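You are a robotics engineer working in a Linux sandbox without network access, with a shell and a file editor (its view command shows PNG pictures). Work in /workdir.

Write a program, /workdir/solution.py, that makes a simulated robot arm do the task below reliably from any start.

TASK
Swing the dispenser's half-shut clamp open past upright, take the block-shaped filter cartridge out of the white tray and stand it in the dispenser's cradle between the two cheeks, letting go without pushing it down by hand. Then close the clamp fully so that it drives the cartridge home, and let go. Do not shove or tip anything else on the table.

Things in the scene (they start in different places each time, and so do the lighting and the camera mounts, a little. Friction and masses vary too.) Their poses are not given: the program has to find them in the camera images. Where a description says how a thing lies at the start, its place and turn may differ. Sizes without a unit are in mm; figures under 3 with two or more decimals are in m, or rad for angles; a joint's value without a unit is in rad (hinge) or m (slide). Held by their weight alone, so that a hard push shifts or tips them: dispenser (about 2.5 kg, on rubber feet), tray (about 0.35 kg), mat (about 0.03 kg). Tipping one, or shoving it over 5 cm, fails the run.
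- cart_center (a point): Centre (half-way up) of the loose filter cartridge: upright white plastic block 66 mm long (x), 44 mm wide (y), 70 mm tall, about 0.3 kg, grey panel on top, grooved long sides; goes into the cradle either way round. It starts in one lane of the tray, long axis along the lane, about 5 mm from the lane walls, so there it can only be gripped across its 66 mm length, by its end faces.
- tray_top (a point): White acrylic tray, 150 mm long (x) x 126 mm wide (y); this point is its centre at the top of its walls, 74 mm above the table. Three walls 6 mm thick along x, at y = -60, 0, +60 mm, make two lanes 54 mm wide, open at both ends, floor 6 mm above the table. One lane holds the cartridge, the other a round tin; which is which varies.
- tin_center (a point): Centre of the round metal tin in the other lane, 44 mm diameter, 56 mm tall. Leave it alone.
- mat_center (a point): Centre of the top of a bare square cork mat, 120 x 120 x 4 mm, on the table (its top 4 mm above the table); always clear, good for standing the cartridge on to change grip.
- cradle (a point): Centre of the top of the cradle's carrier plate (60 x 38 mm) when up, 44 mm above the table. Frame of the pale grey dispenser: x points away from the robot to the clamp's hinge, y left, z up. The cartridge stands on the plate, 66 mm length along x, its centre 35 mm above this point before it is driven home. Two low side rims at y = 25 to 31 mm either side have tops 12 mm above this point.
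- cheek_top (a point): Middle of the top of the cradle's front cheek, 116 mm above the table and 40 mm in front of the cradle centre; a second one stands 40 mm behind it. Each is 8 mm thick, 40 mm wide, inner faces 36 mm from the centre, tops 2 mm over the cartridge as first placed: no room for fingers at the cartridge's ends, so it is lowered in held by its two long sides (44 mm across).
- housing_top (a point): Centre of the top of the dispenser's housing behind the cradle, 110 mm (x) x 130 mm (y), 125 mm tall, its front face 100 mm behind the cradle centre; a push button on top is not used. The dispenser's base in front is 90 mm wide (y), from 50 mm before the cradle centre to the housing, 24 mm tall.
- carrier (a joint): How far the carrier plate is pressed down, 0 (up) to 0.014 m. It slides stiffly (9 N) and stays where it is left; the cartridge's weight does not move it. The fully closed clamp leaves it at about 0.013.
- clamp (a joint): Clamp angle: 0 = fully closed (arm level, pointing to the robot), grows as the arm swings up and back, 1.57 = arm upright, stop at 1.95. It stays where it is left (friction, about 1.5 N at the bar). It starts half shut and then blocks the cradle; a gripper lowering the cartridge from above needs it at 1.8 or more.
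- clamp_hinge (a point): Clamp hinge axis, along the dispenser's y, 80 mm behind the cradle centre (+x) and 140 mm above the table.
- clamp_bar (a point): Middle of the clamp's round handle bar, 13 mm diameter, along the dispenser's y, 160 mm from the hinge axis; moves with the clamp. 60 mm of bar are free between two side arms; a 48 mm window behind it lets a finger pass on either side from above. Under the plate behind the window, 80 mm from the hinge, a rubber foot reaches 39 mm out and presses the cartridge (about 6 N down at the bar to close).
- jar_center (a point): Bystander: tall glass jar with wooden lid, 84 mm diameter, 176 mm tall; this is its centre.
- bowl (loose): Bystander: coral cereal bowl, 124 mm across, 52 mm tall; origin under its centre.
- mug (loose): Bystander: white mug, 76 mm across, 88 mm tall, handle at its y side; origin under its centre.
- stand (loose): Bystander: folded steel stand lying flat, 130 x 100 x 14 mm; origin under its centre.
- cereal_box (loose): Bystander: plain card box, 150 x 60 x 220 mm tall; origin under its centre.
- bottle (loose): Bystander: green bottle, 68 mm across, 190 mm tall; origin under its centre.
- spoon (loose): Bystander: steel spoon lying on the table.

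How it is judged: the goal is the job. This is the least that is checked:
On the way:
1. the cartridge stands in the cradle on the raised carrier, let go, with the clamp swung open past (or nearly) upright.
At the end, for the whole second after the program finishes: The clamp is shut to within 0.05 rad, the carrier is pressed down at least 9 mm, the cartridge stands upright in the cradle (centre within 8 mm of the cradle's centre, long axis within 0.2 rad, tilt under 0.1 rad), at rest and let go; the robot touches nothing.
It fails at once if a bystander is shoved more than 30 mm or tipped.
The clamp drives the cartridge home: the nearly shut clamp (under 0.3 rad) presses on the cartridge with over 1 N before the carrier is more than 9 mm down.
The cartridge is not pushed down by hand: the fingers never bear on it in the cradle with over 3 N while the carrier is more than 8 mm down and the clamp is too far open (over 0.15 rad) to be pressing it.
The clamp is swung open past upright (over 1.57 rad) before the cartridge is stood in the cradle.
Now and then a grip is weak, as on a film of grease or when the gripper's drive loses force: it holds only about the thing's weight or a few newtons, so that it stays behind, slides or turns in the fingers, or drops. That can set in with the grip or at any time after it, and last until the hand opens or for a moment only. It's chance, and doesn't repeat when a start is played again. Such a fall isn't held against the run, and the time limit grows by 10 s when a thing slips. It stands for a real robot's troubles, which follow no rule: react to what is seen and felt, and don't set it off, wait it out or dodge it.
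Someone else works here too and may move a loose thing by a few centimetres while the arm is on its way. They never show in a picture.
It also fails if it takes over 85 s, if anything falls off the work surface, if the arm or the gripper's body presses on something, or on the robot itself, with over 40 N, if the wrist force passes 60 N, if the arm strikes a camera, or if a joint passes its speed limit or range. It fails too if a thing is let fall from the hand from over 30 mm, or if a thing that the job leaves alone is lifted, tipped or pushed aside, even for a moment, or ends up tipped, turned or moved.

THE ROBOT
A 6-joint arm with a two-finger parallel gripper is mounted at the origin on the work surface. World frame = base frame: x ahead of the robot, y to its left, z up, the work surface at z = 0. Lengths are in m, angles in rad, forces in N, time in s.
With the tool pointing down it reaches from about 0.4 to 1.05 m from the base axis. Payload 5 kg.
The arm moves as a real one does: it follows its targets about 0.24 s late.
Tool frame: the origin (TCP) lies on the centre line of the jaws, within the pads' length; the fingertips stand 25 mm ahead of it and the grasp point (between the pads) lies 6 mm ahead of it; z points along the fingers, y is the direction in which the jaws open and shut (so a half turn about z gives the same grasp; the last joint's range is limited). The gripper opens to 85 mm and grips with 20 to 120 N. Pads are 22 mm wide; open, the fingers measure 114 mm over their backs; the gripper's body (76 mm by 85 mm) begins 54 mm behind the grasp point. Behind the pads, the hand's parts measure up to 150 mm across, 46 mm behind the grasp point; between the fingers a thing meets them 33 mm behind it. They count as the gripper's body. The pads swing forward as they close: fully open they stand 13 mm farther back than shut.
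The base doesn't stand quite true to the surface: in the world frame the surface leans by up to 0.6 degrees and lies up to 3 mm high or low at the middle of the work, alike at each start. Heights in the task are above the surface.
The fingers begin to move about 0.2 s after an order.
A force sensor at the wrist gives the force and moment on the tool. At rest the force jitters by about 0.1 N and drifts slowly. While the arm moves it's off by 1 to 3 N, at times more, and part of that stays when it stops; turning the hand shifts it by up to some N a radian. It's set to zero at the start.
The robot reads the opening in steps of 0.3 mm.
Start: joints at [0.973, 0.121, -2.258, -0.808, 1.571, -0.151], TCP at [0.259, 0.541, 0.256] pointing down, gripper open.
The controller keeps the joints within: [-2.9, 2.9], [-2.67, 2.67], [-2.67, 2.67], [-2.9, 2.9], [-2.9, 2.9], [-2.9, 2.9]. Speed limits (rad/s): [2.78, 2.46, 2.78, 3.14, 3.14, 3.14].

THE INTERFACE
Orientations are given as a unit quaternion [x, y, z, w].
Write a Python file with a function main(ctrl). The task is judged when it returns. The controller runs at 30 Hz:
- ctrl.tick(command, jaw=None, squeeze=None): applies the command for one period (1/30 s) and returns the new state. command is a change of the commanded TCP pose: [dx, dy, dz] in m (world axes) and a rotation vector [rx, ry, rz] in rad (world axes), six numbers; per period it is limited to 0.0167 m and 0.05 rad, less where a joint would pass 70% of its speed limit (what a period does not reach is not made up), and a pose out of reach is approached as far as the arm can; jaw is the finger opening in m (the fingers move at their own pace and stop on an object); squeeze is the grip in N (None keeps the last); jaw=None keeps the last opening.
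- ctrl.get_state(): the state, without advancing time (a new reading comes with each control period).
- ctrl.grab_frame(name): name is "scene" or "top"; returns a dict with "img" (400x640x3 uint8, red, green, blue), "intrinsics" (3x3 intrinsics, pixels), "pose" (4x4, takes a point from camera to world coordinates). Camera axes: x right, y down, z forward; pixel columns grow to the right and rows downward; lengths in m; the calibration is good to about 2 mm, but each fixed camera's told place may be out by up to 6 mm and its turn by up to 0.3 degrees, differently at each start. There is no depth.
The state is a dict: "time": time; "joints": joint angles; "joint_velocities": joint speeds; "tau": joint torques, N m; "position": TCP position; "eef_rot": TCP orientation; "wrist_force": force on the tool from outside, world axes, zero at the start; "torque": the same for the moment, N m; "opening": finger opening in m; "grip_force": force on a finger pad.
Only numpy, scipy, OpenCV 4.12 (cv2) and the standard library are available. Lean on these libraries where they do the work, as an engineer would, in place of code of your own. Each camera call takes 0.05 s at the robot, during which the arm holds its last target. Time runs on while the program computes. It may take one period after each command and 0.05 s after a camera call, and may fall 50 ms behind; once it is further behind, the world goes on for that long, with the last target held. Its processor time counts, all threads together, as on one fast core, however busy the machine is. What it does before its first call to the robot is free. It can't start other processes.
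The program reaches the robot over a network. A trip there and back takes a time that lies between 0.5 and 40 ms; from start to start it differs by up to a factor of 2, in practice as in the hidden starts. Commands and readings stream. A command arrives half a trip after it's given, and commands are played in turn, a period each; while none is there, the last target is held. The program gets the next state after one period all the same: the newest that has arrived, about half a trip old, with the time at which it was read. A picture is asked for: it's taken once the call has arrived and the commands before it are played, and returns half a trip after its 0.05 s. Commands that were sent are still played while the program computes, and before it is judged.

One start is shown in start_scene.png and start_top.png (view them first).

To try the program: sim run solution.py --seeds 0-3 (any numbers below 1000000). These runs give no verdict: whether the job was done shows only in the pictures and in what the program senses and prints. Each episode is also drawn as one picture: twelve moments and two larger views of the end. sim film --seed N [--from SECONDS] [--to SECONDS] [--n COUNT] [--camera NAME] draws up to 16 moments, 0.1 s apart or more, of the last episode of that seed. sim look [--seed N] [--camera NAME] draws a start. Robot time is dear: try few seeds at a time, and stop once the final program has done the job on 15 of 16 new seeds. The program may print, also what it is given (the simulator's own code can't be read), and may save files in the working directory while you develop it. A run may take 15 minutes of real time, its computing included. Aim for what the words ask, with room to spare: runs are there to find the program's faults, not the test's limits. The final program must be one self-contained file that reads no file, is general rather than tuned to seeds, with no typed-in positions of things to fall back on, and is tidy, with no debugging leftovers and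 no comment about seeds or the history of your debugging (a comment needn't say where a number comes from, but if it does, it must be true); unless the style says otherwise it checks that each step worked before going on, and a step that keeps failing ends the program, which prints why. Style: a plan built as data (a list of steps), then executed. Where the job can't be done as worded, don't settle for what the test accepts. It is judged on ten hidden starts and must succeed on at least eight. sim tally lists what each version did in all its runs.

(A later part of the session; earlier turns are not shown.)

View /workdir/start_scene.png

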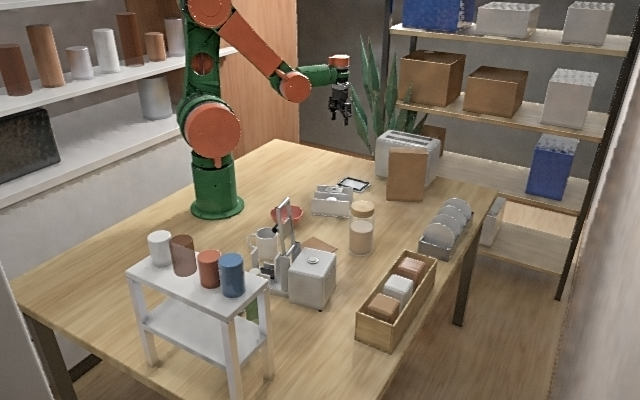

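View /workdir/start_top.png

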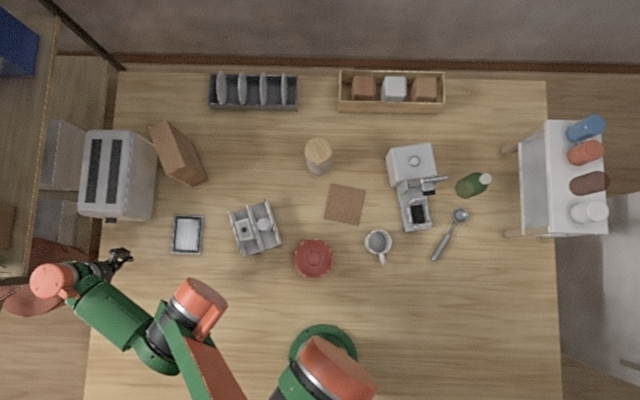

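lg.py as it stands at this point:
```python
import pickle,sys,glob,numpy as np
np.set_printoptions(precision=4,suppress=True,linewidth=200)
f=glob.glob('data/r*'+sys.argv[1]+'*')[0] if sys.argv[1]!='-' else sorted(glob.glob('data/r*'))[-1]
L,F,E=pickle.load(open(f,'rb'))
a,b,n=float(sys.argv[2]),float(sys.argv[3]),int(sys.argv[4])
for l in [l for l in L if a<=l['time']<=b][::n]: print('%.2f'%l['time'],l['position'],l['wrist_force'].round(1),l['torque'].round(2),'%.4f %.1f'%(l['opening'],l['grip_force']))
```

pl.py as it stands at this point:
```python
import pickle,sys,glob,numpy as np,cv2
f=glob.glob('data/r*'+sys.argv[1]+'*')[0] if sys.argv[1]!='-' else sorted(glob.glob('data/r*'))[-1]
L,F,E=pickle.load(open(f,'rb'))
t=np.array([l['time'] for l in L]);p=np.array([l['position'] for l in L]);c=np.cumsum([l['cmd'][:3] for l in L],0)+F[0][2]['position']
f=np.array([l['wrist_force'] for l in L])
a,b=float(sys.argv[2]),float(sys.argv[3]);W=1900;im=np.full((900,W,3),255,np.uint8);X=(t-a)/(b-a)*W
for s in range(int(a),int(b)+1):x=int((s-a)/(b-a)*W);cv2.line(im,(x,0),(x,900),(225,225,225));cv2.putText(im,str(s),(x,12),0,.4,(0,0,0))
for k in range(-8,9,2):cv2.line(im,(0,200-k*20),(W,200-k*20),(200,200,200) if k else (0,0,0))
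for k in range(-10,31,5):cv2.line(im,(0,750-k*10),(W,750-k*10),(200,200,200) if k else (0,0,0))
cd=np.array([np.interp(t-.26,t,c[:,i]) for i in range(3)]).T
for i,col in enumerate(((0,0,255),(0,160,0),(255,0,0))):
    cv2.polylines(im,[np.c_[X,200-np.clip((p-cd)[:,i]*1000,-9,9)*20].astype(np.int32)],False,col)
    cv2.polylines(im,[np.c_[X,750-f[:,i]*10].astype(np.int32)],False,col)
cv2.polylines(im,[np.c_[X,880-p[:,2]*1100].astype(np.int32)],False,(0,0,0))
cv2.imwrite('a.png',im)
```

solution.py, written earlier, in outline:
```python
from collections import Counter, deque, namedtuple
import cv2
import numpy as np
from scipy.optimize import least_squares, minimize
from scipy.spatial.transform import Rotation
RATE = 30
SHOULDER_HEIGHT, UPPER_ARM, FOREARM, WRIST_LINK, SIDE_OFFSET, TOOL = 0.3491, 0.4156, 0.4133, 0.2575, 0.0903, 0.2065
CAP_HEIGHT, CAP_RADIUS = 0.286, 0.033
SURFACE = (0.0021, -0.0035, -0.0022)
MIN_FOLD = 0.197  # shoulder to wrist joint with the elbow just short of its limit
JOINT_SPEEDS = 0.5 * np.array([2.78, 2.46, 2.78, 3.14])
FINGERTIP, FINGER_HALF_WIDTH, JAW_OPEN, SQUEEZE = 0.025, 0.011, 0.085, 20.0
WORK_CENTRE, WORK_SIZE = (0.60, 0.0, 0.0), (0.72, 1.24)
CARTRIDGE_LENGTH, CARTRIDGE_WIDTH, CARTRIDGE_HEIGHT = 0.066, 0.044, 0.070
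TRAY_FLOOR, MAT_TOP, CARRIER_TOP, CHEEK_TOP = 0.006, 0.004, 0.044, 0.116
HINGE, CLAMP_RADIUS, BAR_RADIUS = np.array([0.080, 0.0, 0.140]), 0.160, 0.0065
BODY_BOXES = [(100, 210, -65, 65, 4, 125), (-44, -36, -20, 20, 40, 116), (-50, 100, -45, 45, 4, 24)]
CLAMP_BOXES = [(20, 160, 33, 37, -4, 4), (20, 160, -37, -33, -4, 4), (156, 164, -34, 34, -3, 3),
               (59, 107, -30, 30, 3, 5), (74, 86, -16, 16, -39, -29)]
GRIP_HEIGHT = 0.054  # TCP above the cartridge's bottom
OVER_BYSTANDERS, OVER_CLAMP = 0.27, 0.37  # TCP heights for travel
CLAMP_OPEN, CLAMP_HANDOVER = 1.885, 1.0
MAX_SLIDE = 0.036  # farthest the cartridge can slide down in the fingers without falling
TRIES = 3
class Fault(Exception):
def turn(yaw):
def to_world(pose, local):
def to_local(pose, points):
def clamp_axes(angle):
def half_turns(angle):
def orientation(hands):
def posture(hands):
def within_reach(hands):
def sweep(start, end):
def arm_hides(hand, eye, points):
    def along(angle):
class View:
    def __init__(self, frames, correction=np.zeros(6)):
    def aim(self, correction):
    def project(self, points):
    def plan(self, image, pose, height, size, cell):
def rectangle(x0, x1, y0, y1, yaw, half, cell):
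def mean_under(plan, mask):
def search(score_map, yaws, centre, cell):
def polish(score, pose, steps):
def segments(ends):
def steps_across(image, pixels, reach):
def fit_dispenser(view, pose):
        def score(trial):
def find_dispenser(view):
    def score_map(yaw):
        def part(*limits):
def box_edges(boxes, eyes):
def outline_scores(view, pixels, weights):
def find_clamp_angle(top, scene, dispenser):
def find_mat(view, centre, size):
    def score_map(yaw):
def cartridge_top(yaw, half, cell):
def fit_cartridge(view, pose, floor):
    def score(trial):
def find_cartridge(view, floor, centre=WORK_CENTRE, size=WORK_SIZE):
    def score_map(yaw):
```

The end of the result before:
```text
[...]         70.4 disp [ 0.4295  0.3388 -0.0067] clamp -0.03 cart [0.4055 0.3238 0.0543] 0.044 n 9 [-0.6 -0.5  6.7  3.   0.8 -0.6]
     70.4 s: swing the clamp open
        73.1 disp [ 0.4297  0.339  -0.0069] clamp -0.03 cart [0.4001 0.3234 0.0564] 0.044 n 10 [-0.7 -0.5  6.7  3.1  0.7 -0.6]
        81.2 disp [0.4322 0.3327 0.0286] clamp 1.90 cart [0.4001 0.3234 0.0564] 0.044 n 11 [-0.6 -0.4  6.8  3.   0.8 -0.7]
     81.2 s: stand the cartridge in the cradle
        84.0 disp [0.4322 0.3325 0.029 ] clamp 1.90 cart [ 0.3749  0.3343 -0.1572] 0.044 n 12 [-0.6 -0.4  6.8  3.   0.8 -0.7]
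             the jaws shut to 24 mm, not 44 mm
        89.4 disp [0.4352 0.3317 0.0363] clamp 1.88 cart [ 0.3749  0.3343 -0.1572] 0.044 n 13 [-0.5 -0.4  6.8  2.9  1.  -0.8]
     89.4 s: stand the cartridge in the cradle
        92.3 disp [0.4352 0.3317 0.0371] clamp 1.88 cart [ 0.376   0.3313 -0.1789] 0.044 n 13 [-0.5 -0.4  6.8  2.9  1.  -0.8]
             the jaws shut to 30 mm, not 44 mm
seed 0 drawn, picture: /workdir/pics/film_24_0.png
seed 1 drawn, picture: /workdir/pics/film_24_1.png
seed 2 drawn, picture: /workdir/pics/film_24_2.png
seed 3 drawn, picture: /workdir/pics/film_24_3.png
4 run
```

```bash
cd /workdir; python3 lg.py 10175 43.5 47 3; echo; python3 lg.py 10176 2.5 8 4; echo;  python3 lg.py 10175 5.5 7.6 2; python3 pl.py 10172 34 64
cat > v1.py <<'E'
import pickle,glob,sys
from solution import *
I=[]
for key in ('10172','10177','10176'):
    L,F,E=pickle.load(open(glob.glob(f'data/r*{key}*')[0],'rb'));row=[]
    for e in (E[0],E[2],E[7],E[8]):
        fr=[f for n,f,s,_ in F if n=='top' and 0<=s['time']-e[0]<.3];v=View(fr,e[5]);p=e[1]
        c=to_world(p,[.08,0,.1]);o=np.round(v.project(c)).astype(int)-[45,55];s=5
        im=cv2.resize(v.rgb[o[1]:o[1]+110,o[0]:o[0]+90,::-1].astype(np.uint8),None,fx=s,fy=s,interpolation=cv2.INTER_CUBIC)
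        P=to_world(p,segments([((105,-64,124),(205,-64,124)),((105,64,124),(205,64,124)),((209,-60,124),(209,60,124)),((-50,-40,6),(-50,40,6))]+[((-30,y,44),(30,y,44)) for y in (-19,19)]))
        for q in ((v.project(P)-o+.5)*s-.5).reshape(-1,2): cv2.circle(im,tuple(np.round(q).astype(int)),1,(0,0,255),-1)
        row.append(im)
    I.append(np.hstack(row))
cv2.imwrite('b.png',np.vstack(I))
E
python3 v1.py
```

View /workdir/a.png

View /workdir/b.png

```text
43.51 [ 0.4239 -0.3115  0.2723] [-0.4 -0.2 -3. ] [ 0.   -0.02 -0.01] 0.0438 23.5
43.61 [ 0.4239 -0.312   0.2722] [-0.4 -0.2 -3.2] [ 0.01 -0.01 -0.  ] 0.0438 23.5
43.71 [ 0.4237 -0.3123  0.272 ] [-0.6 -0.1 -3.1] [ 0. -0. -0.] 0.0438 23.5
43.92 [ 0.4236 -0.3126  0.2718] [-0.7 -0.1 -3.3] [ 0.   -0.01 -0.  ] 0.0438 23.5
44.02 [ 0.4236 -0.3127  0.2719] [-0.4 -0.3 -3.2] [ 0.01  0.   -0.  ] 0.0438 23.5
44.12 [ 0.4239 -0.313   0.272 ] [-0.4 -0.4 -3.1] [ 0.02  0.   -0.01] 0.0438 23.5
44.23 [ 0.4246 -0.3138  0.2714] [-0.9 -0.4 -2.7] [-0.   -0.02 -0.01] 0.0438 23.5
44.33 [ 0.4248 -0.314   0.2673] [-0.7  0.2 -2.8] [-0.   -0.01 -0.01] 0.0438 23.5
44.42 [ 0.4242 -0.3134  0.2591] [-1.   0.6 -2.4] [ 0.   -0.01 -0.01] 0.0438 23.5
44.52 [ 0.4239 -0.3131  0.2486] [-0.9 -0.4 -3. ] [ 0.01 -0.01 -0.01] 0.0438 23.5
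44.62 [ 0.4239 -0.3131  0.2365] [-1.6 -0.5 -3.3] [ 0.01 -0.02 -0.01] 0.0438 23.5
44.73 [ 0.4236 -0.3128  0.2231] [-0.8  0.1 -3.4] [-0.   -0.01 -0.01] 0.0438 23.5
44.83 [ 0.4231 -0.3123  0.2107] [-0.5 -0.5 -3.3] [ 0.   -0.01 -0.  ] 0.0438 23.6
44.92 [ 0.4228 -0.3119  0.2011] [-1.1 -0.8 -3.4] [-0.   -0.01 -0.01] 0.0438 23.6
45.02 [ 0.4227 -0.3118  0.195 ] [-0.7 -0.5 -4.4] [-0.   -0.02 -0.01] 0.0438 23.6
45.12 [ 0.4229 -0.3121  0.1927] [-0.6 -0.1 -3.4] [-0.   -0.01 -0.01] 0.0438 23.6
45.23 [ 0.4234 -0.3126  0.1931] [-1.3 -0.4 -3.2] [ 0.01 -0.01 -0.01] 0.0438 23.5
45.33 [ 0.4238 -0.3129  0.1938] [-0.9  0.1 -3.3] [ 0.01 -0.02 -0.01] 0.0438 23.5
45.42 [ 0.4238 -0.313   0.1937] [-0.5 -0.4 -3.1] [ 0.01 -0.   -0.01] 0.0438 23.5
45.52 [ 0.4236 -0.3128  0.193 ] [-0.5 -0.5 -3.3] [ 0.01 -0.01 -0.  ] 0.0438 23.5
45.62 [ 0.4235 -0.3127  0.1923] [-0.7 -0.5 -3.2] [ 0.   -0.01 -0.  ] 0.0438 23.5
45.73 [ 0.4235 -0.3127  0.1917] [-0.6 -0.5 -3.5] [ 0.   -0.01 -0.  ] 0.0438 23.5
45.83 [ 0.4235 -0.3127  0.1907] [-1.  -0.3 -3. ] [ 0.   -0.01 -0.  ] 0.0438 23.5
45.92 [ 0.4236 -0.3127  0.1889] [-0.9 -0.4 -3.3] [-0.01 -0.01 -0.01] 0.0438 23.5
46.02 [ 0.4235 -0.3126  0.1863] [-1.1 -0.2 -2.9] [ 0.   -0.01 -0.01] 0.0438 23.5
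46.12 [ 0.4233 -0.3125  0.1831] [-1.3 -0.4 -3.2] [ 0.01 -0.01 -0.01] 0.0438 23.5
46.23 [ 0.4233 -0.3124  0.18  ] [-0.4  0.1 -3.5] [-0.01 -0.01 -0.  ] 0.0438 23.5
46.33 [ 0.4233 -0.3124  0.1771] [-0.7 -0.4 -3.6] [ 0.   -0.01 -0.01] 0.0438 23.5
46.42 [ 0.4238 -0.3127  0.1748] [ 2.7  3.7 22.7] [ 1.02 -0.21 -0.09] 0.0438 26.7
46.52 [ 0.4248 -0.313   0.1736] [12.9  2.1 43.4] [ 0.63 -1.99 -0.08] 0.0438 29.4

2.50 [0.3779 0.3526 0.3685] [ 0.  -1.9  0. ] [-0.03 -0.01 -0.  ] 0.0000 0.0
2.63 [0.3861 0.3303 0.3581] [ 1.8 -0.5 -1.3] [-0.04 -0.   -0.01] 0.0000 0.0
2.77 [0.3904 0.3167 0.3454] [ 0.4 -1.3 -0.3] [-0.04 -0.01  0.  ] 0.0000 0.0
2.90 [0.3913 0.3109 0.3315] [-0.3 -0.5 -1.1] [-0.02 -0.01 -0.  ] 0.0000 0.0
3.03 [0.3912 0.309  0.3222] [-0.1 -0.7 -0.8] [-0.   -0.01 -0.01] 0.0000 0.0
3.17 [0.3919 0.3086 0.3211] [ 0.1 -0.4 -0.2] [-0.01 -0.    0.  ] 0.0000 0.0
3.30 [0.3923 0.3082 0.3216] [ 0.2 -0.6 -0.1] [-0.    0.   -0.01] 0.0000 0.0
3.54 [0.3922 0.3076 0.3212] [-0.1 -0.  -0. ] [-0.01 -0.   -0.  ] 0.0000 0.0
3.67 [0.3923 0.3076 0.3212] [ 0.1 -0.6 -0.1] [-0.01 -0.    0.  ] 0.0000 0.0
3.81 [0.3925 0.3077 0.3199] [ 0.5 -0.1  0.3] [-0.01  0.01 -0.  ] 0.0000 0.0
3.94 [0.3925 0.3076 0.3141] [-0.2  0.1  0.6] [-0.    0.01 -0.01] 0.0000 0.0
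4.08 [0.3923 0.3075 0.3041] [-0.2 -0.7  0.2] [-0.01  0.   -0.  ] 0.0000 0.0
4.21 [0.392  0.3073 0.2916] [ 1.2 -0.3 -0.1] [-0.   -0.01 -0.  ] 0.0000 0.0
4.34 [0.3915 0.3071 0.2798] [ 0.1 -1.1 -0.7] [-0. -0.  0.] 0.0000 0.0
4.47 [0.3916 0.307  0.2722] [ 0.1 -0.   0.1] [-0.01 -0.01 -0.01] 0.0000 0.0
4.61 [0.3918 0.3072 0.2692] [ 0.2 -0.5 -0. ] [-0.   -0.   -0.01] 0.0000 0.0
4.74 [0.3922 0.3074 0.269 ] [ 0.1 -0.4 -0. ] [-0.    0.01 -0.  ] 0.0000 0.0
4.88 [0.3925 0.3073 0.2689] [ 0.1 -0.  -0.2] [ 0.    0.   -0.01] 0.0000 0.0
5.01 [0.3935 0.307  0.2686] [-0.8 -0.7 -0.4] [-0.02  0.13 -0.01] 0.0000 0.4
5.14 [0.3967 0.3075 0.2704] [-7.2 -3.5  7. ] [-0.51  1.14 -0.04] 0.0000 3.6
5.28 [0.4008 0.3078 0.273 ] [-5.6 -2.8  5. ] [-0.4   0.92 -0.04] 0.0000 2.9
5.41 [0.4056 0.308  0.2762] [-4.4 -2.5  3.7] [-0.36  0.72 -0.03] 0.0000 2.3
5.54 [0.4114 0.3082 0.2801] [-0.9 -1.3 -2.2] [-0.12  0.25 -0.01] 0.0000 0.7
5.67 [0.4188 0.3087 0.2851] [-1.2 -0.8 -1.1] [-0.03  0.25 -0.01] 0.0000 0.7
5.81 [0.4277 0.3092 0.2909] [-1.7 -0.6 -1.5] [-0.02  0.26 -0.01] 0.0000 0.7
5.94 [0.4381 0.3098 0.2968] [-1.2  0.2 -1.5] [-0.01  0.27 -0.  ] 0.0000 0.7
6.08 [0.45   0.3105 0.3023] [-1.5 -1.1 -1.2] [-0.02  0.28 -0.01] 0.0000 0.7
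6.21 [0.4631 0.3112 0.307 ] [-1.9 -1.2 -0.8] [-0.02  0.27 -0.  ] 0.0000 0.7
6.34 [0.4769 0.3119 0.3104] [-1.9 -0.5 -1.7] [-0.01  0.28 -0.01] 0.0000 0.7
6.47 [0.491  0.3127 0.3121] [-1.8 -1.1 -1.3] [-0.03  0.3  -0.01] 0.0000 0.8
6.61 [0.5053 0.3134 0.3121] [-1.2 -0.5 -0.8] [-0.04  0.31 -0.  ] 0.0000 0.8
6.74 [0.5189 0.314  0.3106] [-1.1 -0.4 -1.7] [-0.07  0.33 -0.01] 0.0000 0.9
6.88 [0.5305 0.3146 0.3086] [-1.9 -0.7 -2.2] [-0.05  0.35 -0.01] 0.0000 0.9
7.01 [0.5388 0.3151 0.3072] [-1.1 -0.7 -2.1] [-0.02  0.36 -0.01] 0.0000 0.9
7.14 [0.5437 0.3154 0.3065] [-1.6 -0.4 -2.5] [-0.01  0.37 -0.01] 0.0000 0.9
7.28 [0.5455 0.3155 0.3064] [-6.2 -0.8 -1. ] [-0.09  1.17 -0.01] 0.0000 3.1
7.41 [0.5456 0.3155 0.3065] [-6.  -0.8 -2.2] [-0.09  1.18 -0.01] 0.0000 3.0
7.54 [0.5452 0.3153 0.3075] [-2.9 -0.1 -3.5] [0.09 0.64 0.  ] -0.0000 1.6
7.67 [0.543  0.315  0.3089] [ 0.1 -0.7  0. ] [-0.01 -0.    0.  ] 0.0000 0.0
7.81 [0.5394 0.3149 0.3093] [-0.3 -1.2  0. ] [-0.    0.   -0.01] 0.0000 0.0
7.94 [0.5367 0.315  0.3096] [-0.2 -0.5  0.1] [-0.    0.01 -0.  ] 0.0000 0.0

5.52 [ 0.3511 -0.2938  0.2814] [-1.3 -0.4  0.8] [ 0.01 -0.   -0.01] 0.0000 0.0
5.58 [ 0.351  -0.2942  0.2772] [-1.5  0.6  1. ] [ 0.01 -0.01 -0.01] 0.0000 0.0
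5.65 [ 0.3509 -0.2946  0.272 ] [-0.8  0.1 -0.2] [ 0.01 -0.   -0.  ] 0.0000 0.0
5.72 [ 0.3508 -0.295   0.266 ] [-0.1 -0.7  0.7] [ 0.01 -0.   -0.01] 0.0000 0.0
5.78 [ 0.3506 -0.2954  0.2597] [-0.7 -0.2  0.6] [ 0.01 -0.   -0.01] 0.0000 0.0
5.85 [ 0.3504 -0.2957  0.2533] [-1.  -1.1  0.1] [-0.   -0.01 -0.01] 0.0000 0.0
5.92 [ 0.3502 -0.296   0.2475] [-0.8 -1.1  0.1] [-0.   -0.   -0.01] 0.0000 0.0
5.98 [ 0.35   -0.2962  0.2425] [-0.5 -0.2 -0.2] [-0.   -0.01 -0.  ] 0.0000 0.0
6.05 [ 0.3499 -0.2964  0.2387] [-1.4 -0.1  0.4] [ 0.   -0.01 -0.01] 0.0000 0.0
6.12 [ 0.3499 -0.2967  0.2364] [-0.8 -0.4 -0.3] [ 0.   -0.   -0.01] 0.0000 0.0
6.18 [ 0.3501 -0.2971  0.2354] [-0.8 -0.  -0.1] [ 0. -0. -0.] 0.0000 0.0
6.25 [ 0.3503 -0.2975  0.2354] [-0.5 -0.7 -0.1] [ 0.01 -0.01 -0.01] 0.0000 0.0
6.32 [ 0.3506 -0.2978  0.2358] [-0.7 -0.5  0.1] [ 0.   -0.   -0.01] 0.0000 0.0
6.38 [ 0.3508 -0.298   0.2361] [-0.7 -0.3  0.1] [ 0.   -0.   -0.01] 0.0000 0.0
6.45 [ 0.3508 -0.298   0.2361] [-0.6 -0.5  0.3] [ 0.01 -0.01 -0.01] 0.0000 0.0
6.52 [ 0.3509 -0.2979  0.236 ] [-0.9 -0.5  0. ] [ 0.01 -0.   -0.  ] 0.0000 0.0
6.58 [ 0.3514 -0.2978  0.236 ] [-0.5 -0.5 -0.5] [ 0.    0.02 -0.02] 0.0000 0.0
6.65 [ 0.3525 -0.298   0.2367] [-0.9 -0.6 -0.8] [ 0.01 -0.   -0.02] 0.0000 0.0
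6.72 [ 0.3541 -0.2985  0.238 ] [-0.   0.  -0.6] [ 0.   -0.01 -0.01] 0.0000 0.0
6.78 [ 0.3559 -0.2989  0.2395] [-0.4 -0.4 -0.5] [ 0.   -0.01 -0.  ] 0.0000 0.0
6.85 [ 0.3578 -0.2992  0.2412] [-3.6  0.1 -0.1] [ 0.09  0.57 -0.01] 0.0000 1.6
6.92 [ 0.3598 -0.2996  0.2435] [-10.8   1.3   5.7] [ 0.29  1.74 -0.02] -0.0000 5.1
6.98 [ 0.362  -0.3001  0.2464] [-12.    2.2   7. ] [ 0.48  1.98 -0.01] -0.0000 6.0
7.05 [ 0.3645 -0.3007  0.2497] [-10.6   3.2   5.8] [0.56 1.68 0.  ] -0.0000 5.2
7.12 [ 0.3667 -0.3015  0.2529] [-3.7  4.   2.2] [0.74 0.68 0.02] -0.0000 2.4
7.18 [ 0.3676 -0.3019  0.2543] [-2.2  1.4 -0.5] [ 0.31  0.25 -0.  ] 0.0000 0.8
7.25 [ 0.3672 -0.3019  0.2539] [-0.7 -0.5  0.2] [ 0.   -0.03 -0.01] 0.0000 0.0
7.32 [ 0.3657 -0.3014  0.2519] [-1.3 -0.7  0.3] [ 0.   -0.02 -0.01] 0.0000 0.0
7.38 [ 0.363  -0.3004  0.2482] [-0.8 -0.3  0.1] [ 0.01 -0.01 -0.  ] 0.0000 0.0
7.45 [ 0.3602 -0.2994  0.2443] [-0.5 -0.7 -0.1] [ 0.01  0.   -0.  ] 0.0000 0.0
7.52 [ 0.3578 -0.2988  0.2413] [-0.2 -0.2 -0.4] [ 0.    0.01 -0.01] 0.0000 0.0
7.58 [ 0.3561 -0.2985  0.2393] [-0.3 -0.4  0.3] [ 0.    0.01 -0.01] 0.0000 0.0
```

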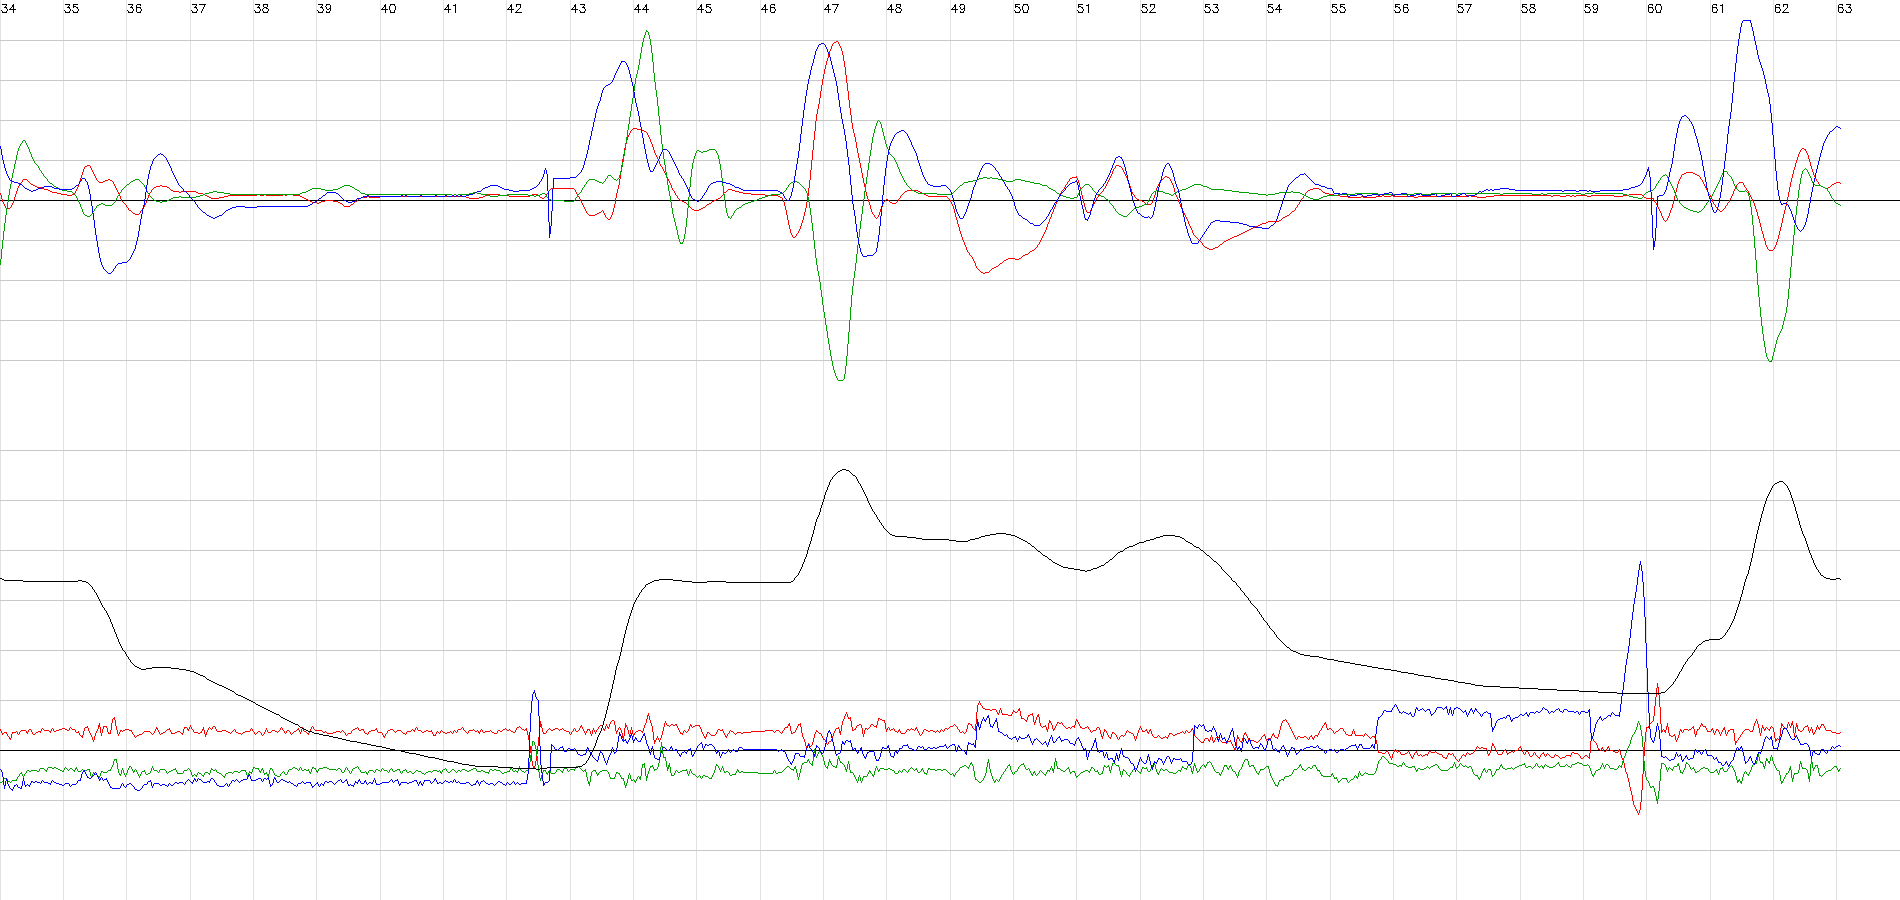

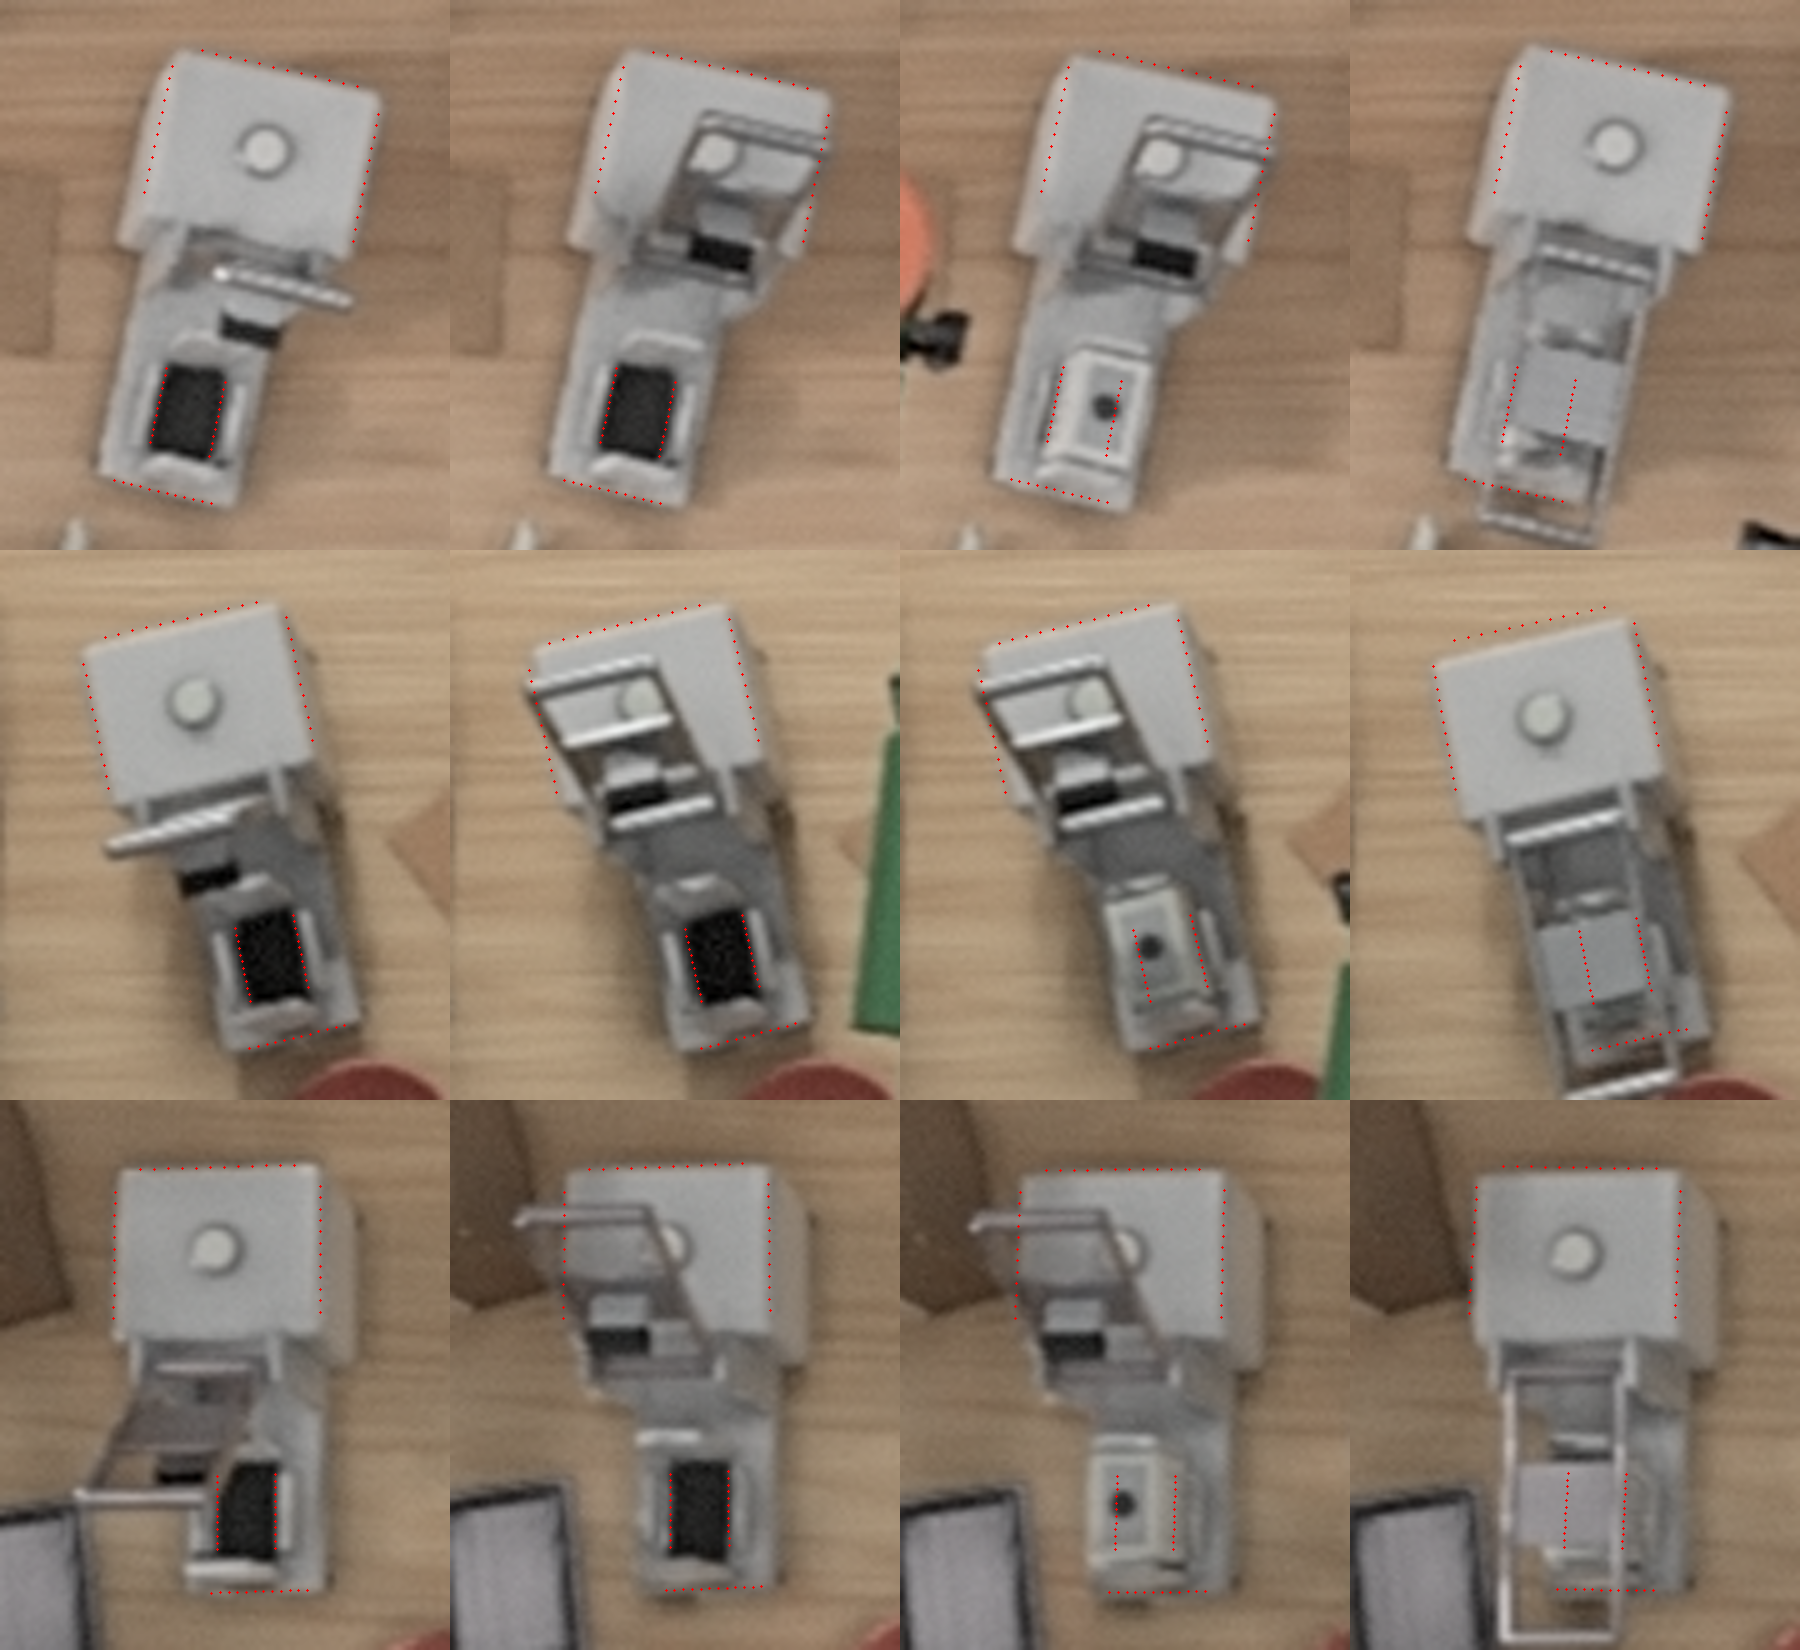

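```bash
cd /workdir; cat > cap3.py <<'E'
import pickle,glob,sys,solution
from solution import *
np.set_printoptions(precision=2,suppress=True,linewidth=200)
files=sorted(glob.glob('data/r*'))[int(sys.argv[1]):]
R=[]
for fn in files:
    L,F,E=pickle.load(open(fn,'rb'));V=[];last=-9
    for n,f,s,_ in F:
        if n=='top' and s['time']>last+.5: V.append((View([f]),s));last=s['time']
    R.append(V)
for H,Rr in eval(sys.argv[2]):
    solution.CAP_HEIGHT,solution.CAP_RADIUS=H,Rr
    res=[];cs=[];n=0
    for V in R:
        S=[]
        for v,s in V:
            v.aim(np.zeros(6));o=find_cap(v,s['position'],Rotation.from_quat(s['eef_rot']).as_matrix());n+=1
            if o:S.append(o)
        if not S: continue
        c=fit_camera(v,S);v.aim(c);cs.append(c*1000);e=np.array([v.project(a)-b for a,b in S]);res+=list(e)
        if len(sys.argv)>3:print(np.c_[[a for a,b in S],e])
    res=np.array(res);print(H,Rr,len(res),n,'rms',res.std(0),np.median(abs(res),0),'mean',np.mean(cs,0),'sd',np.std(cs,0))
E
python3 cap3.py -4 "[(h,r) for h in (.272,.276,.28,.284) for r in (.0325,.033,.0335,.034)]"; python3 cap3.py -4 "[(.278,.0335)]" 1
```

```text
0.272 0.0325 33 44 rms [0.16 0.21] [0.13 0.13] mean [-1.56 -0.6  -8.99 -1.34  1.1  -0.04] sd [2.06 1.15 1.61 2.91 2.   2.2 ]
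0.272 0.033 39 44 rms [0.13 0.17] [0.06 0.08] mean [-1.59 -0.72 -7.44 -1.38  0.93  0.12] sd [1.99 1.3  1.97 2.65 2.03 1.65]
0.272 0.0335 42 44 rms [0.11 0.16] [0.08 0.09] mean [-2.16 -0.95 -5.95 -1.2   0.19  0.38] sd [2.25 1.25 1.92 2.73 1.61 1.26]
0.272 0.034 44 44 rms [0.16 0.15] [0.13 0.1 ] mean [-2.65 -0.54 -4.67 -1.93 -0.6   1.08] sd [2.82 1.17 2.13 3.25 1.4  1.52]
0.276 0.0325 37 44 rms [0.16 0.2 ] [0.11 0.13] mean [-1.47 -0.92 -4.16 -1.12  1.28  0.13] sd [2.23 1.72 1.89 2.35 2.22 1.93]
0.276 0.033 40 44 rms [0.15 0.17] [0.08 0.12] mean [-1.83 -1.07 -2.92 -1.03  0.63  0.18] sd [2.18 1.56 2.03 2.67 1.86 1.02]
0.276 0.0335 43 44 rms [0.14 0.15] [0.11 0.11] mean [-2.45 -0.7  -1.51 -1.68 -0.27  0.83] sd [2.9  1.6  2.07 2.97 1.63 1.39]
0.276 0.034 44 44 rms [0.18 0.18] [0.13 0.11] mean [-2.58 -0.91 -0.25 -1.52 -0.59  1.14] sd [2.96 1.5  2.15 3.29 1.44 1.21]
0.28 0.0325 38 44 rms [0.16 0.2 ] [0.09 0.13] mean [-1.74 -1.54 -0.15 -0.45  0.82  0.25] sd [2.16 1.74 1.84 2.62 2.27 1.96]
0.28 0.033 43 44 rms [0.15 0.16] [0.1 0.1] mean [-2.21 -1.29  1.22 -0.94  0.13  0.68] sd [2.45 1.45 2.06 2.92 1.77 2.14]
0.28 0.0335 44 44 rms [0.15 0.18] [0.09 0.1 ] mean [-2.62 -1.3   2.57 -1.01 -0.55  0.85] sd [2.69 1.48 1.99 2.81 1.71 1.76]
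0.28 0.034 44 44 rms [0.18 0.19] [0.11 0.12] mean [-2.76 -1.27  4.05 -1.16 -0.97  1.14] sd [2.88 1.57 2.1  2.89 1.47 1.74]
0.284 0.0325 42 44 rms [0.15 0.19] [0.11 0.12] mean [-1.88 -1.25  4.15 -0.86  0.58  0.48] sd [2.73 1.62 1.91 3.31 2.14 1.84]
0.284 0.033 43 44 rms [0.14 0.19] [0.08 0.07] mean [-2.26 -0.97  5.61 -1.27  0.01  0.59] sd [2.54 1.25 2.05 3.25 1.93 1.73]
0.284 0.0335 44 44 rms [0.17 0.21] [0.12 0.07] mean [-2.4  -1.01  6.98 -1.3  -0.4   0.95] sd [3.06 1.52 1.83 3.24 1.87 1.55]
0.284 0.034 43 44 rms [0.2  0.24] [0.14 0.12] mean [-2.52 -1.34  8.46 -1.1  -0.71  1.25] sd [3.1  1.48 1.85 3.47 1.77 1.36]
[[ 0.26  0.54  0.53 -0.    0.11]
 [ 0.35 -0.29  0.57 -0.06  0.13]
 [ 0.44 -0.11  0.55 -0.12 -0.2 ]
 [ 0.36 -0.3   0.58 -0.18 -0.  ]
 [ 0.55 -0.05  0.55  0.17 -0.01]
 [ 0.58  0.19  0.41 -0.07 -0.12]
 [ 0.44 -0.11  0.55  0.16  0.02]
 [ 0.52 -0.    0.4   0.14  0.14]
 [ 0.42 -0.31  0.55  0.01 -0.04]]
[[ 0.26  0.54  0.53  0.26  0.29]
 [ 0.43 -0.22  0.63 -0.21  0.07]
 [ 0.45  0.05  0.55 -0.15 -0.17]
 [ 0.45  0.26  0.41 -0.16 -0.09]
 [ 0.55  0.06  0.55 -0.06 -0.26]
 [ 0.52 -0.08  0.4  -0.01 -0.14]
 [ 0.42 -0.22  0.55  0.21  0.14]
 [ 0.45 -0.05  0.55  0.11 -0.  ]
 [ 0.31 -0.32  0.55  0.    0.15]]
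[[ 0.26  0.54  0.53  0.09  0.2 ]
 [ 0.44  0.23  0.62  0.01  0.12]
 [ 0.55  0.02  0.55  0.06 -0.43]
 [ 0.6  -0.24  0.41  0.4   0.41]
 [ 0.44 -0.08  0.55 -0.27  0.01]
 [ 0.51  0.07  0.4   0.05 -0.13]
 [ 0.44  0.22  0.55  0.13 -0.09]
 [ 0.45  0.02  0.55 -0.22 -0.03]
 [ 0.31  0.33  0.55 -0.    0.26]
 [ 0.4   0.21  0.47 -0.13 -0.45]]
[[ 0.26  0.54  0.53  0.05 -0.25]
 [ 0.39  0.31  0.6   0.3   0.15]
 [ 0.44 -0.08  0.55  0.08 -0.09]
 [ 0.42 -0.29  0.41 -0.1  -0.31]
 [ 0.53 -0.13  0.55  0.21  0.02]
 [ 0.55  0.03  0.4  -0.    0.25]
 [ 0.42  0.33  0.55 -0.26  0.4 ]
 [ 0.44  0.08  0.55  0.13  0.1 ]
 [ 0.26  0.37  0.55 -0.07 -0.03]
 [ 0.32  0.34  0.46 -0.13 -0.08]
 [ 0.26  0.37  0.55  0.07 -0.  ]
 [ 0.32  0.34  0.47 -0.22 -0.18]
 [ 0.29  0.35  0.55 -0.11  0.02]
 [ 0.4   0.32  0.44  0.04 -0.06]
 [ 0.26  0.37  0.55  0.01 -0.05]
 [ 0.37  0.33  0.44 -0.04  0.15]]
0.278 0.0335 44 44 rms [0.15 0.19] [0.11 0.12] mean [-2.59 -1.02  0.66 -1.39 -0.43  0.73] sd [2.78 1.32 2.17 3.13 1.43 1.79]
```

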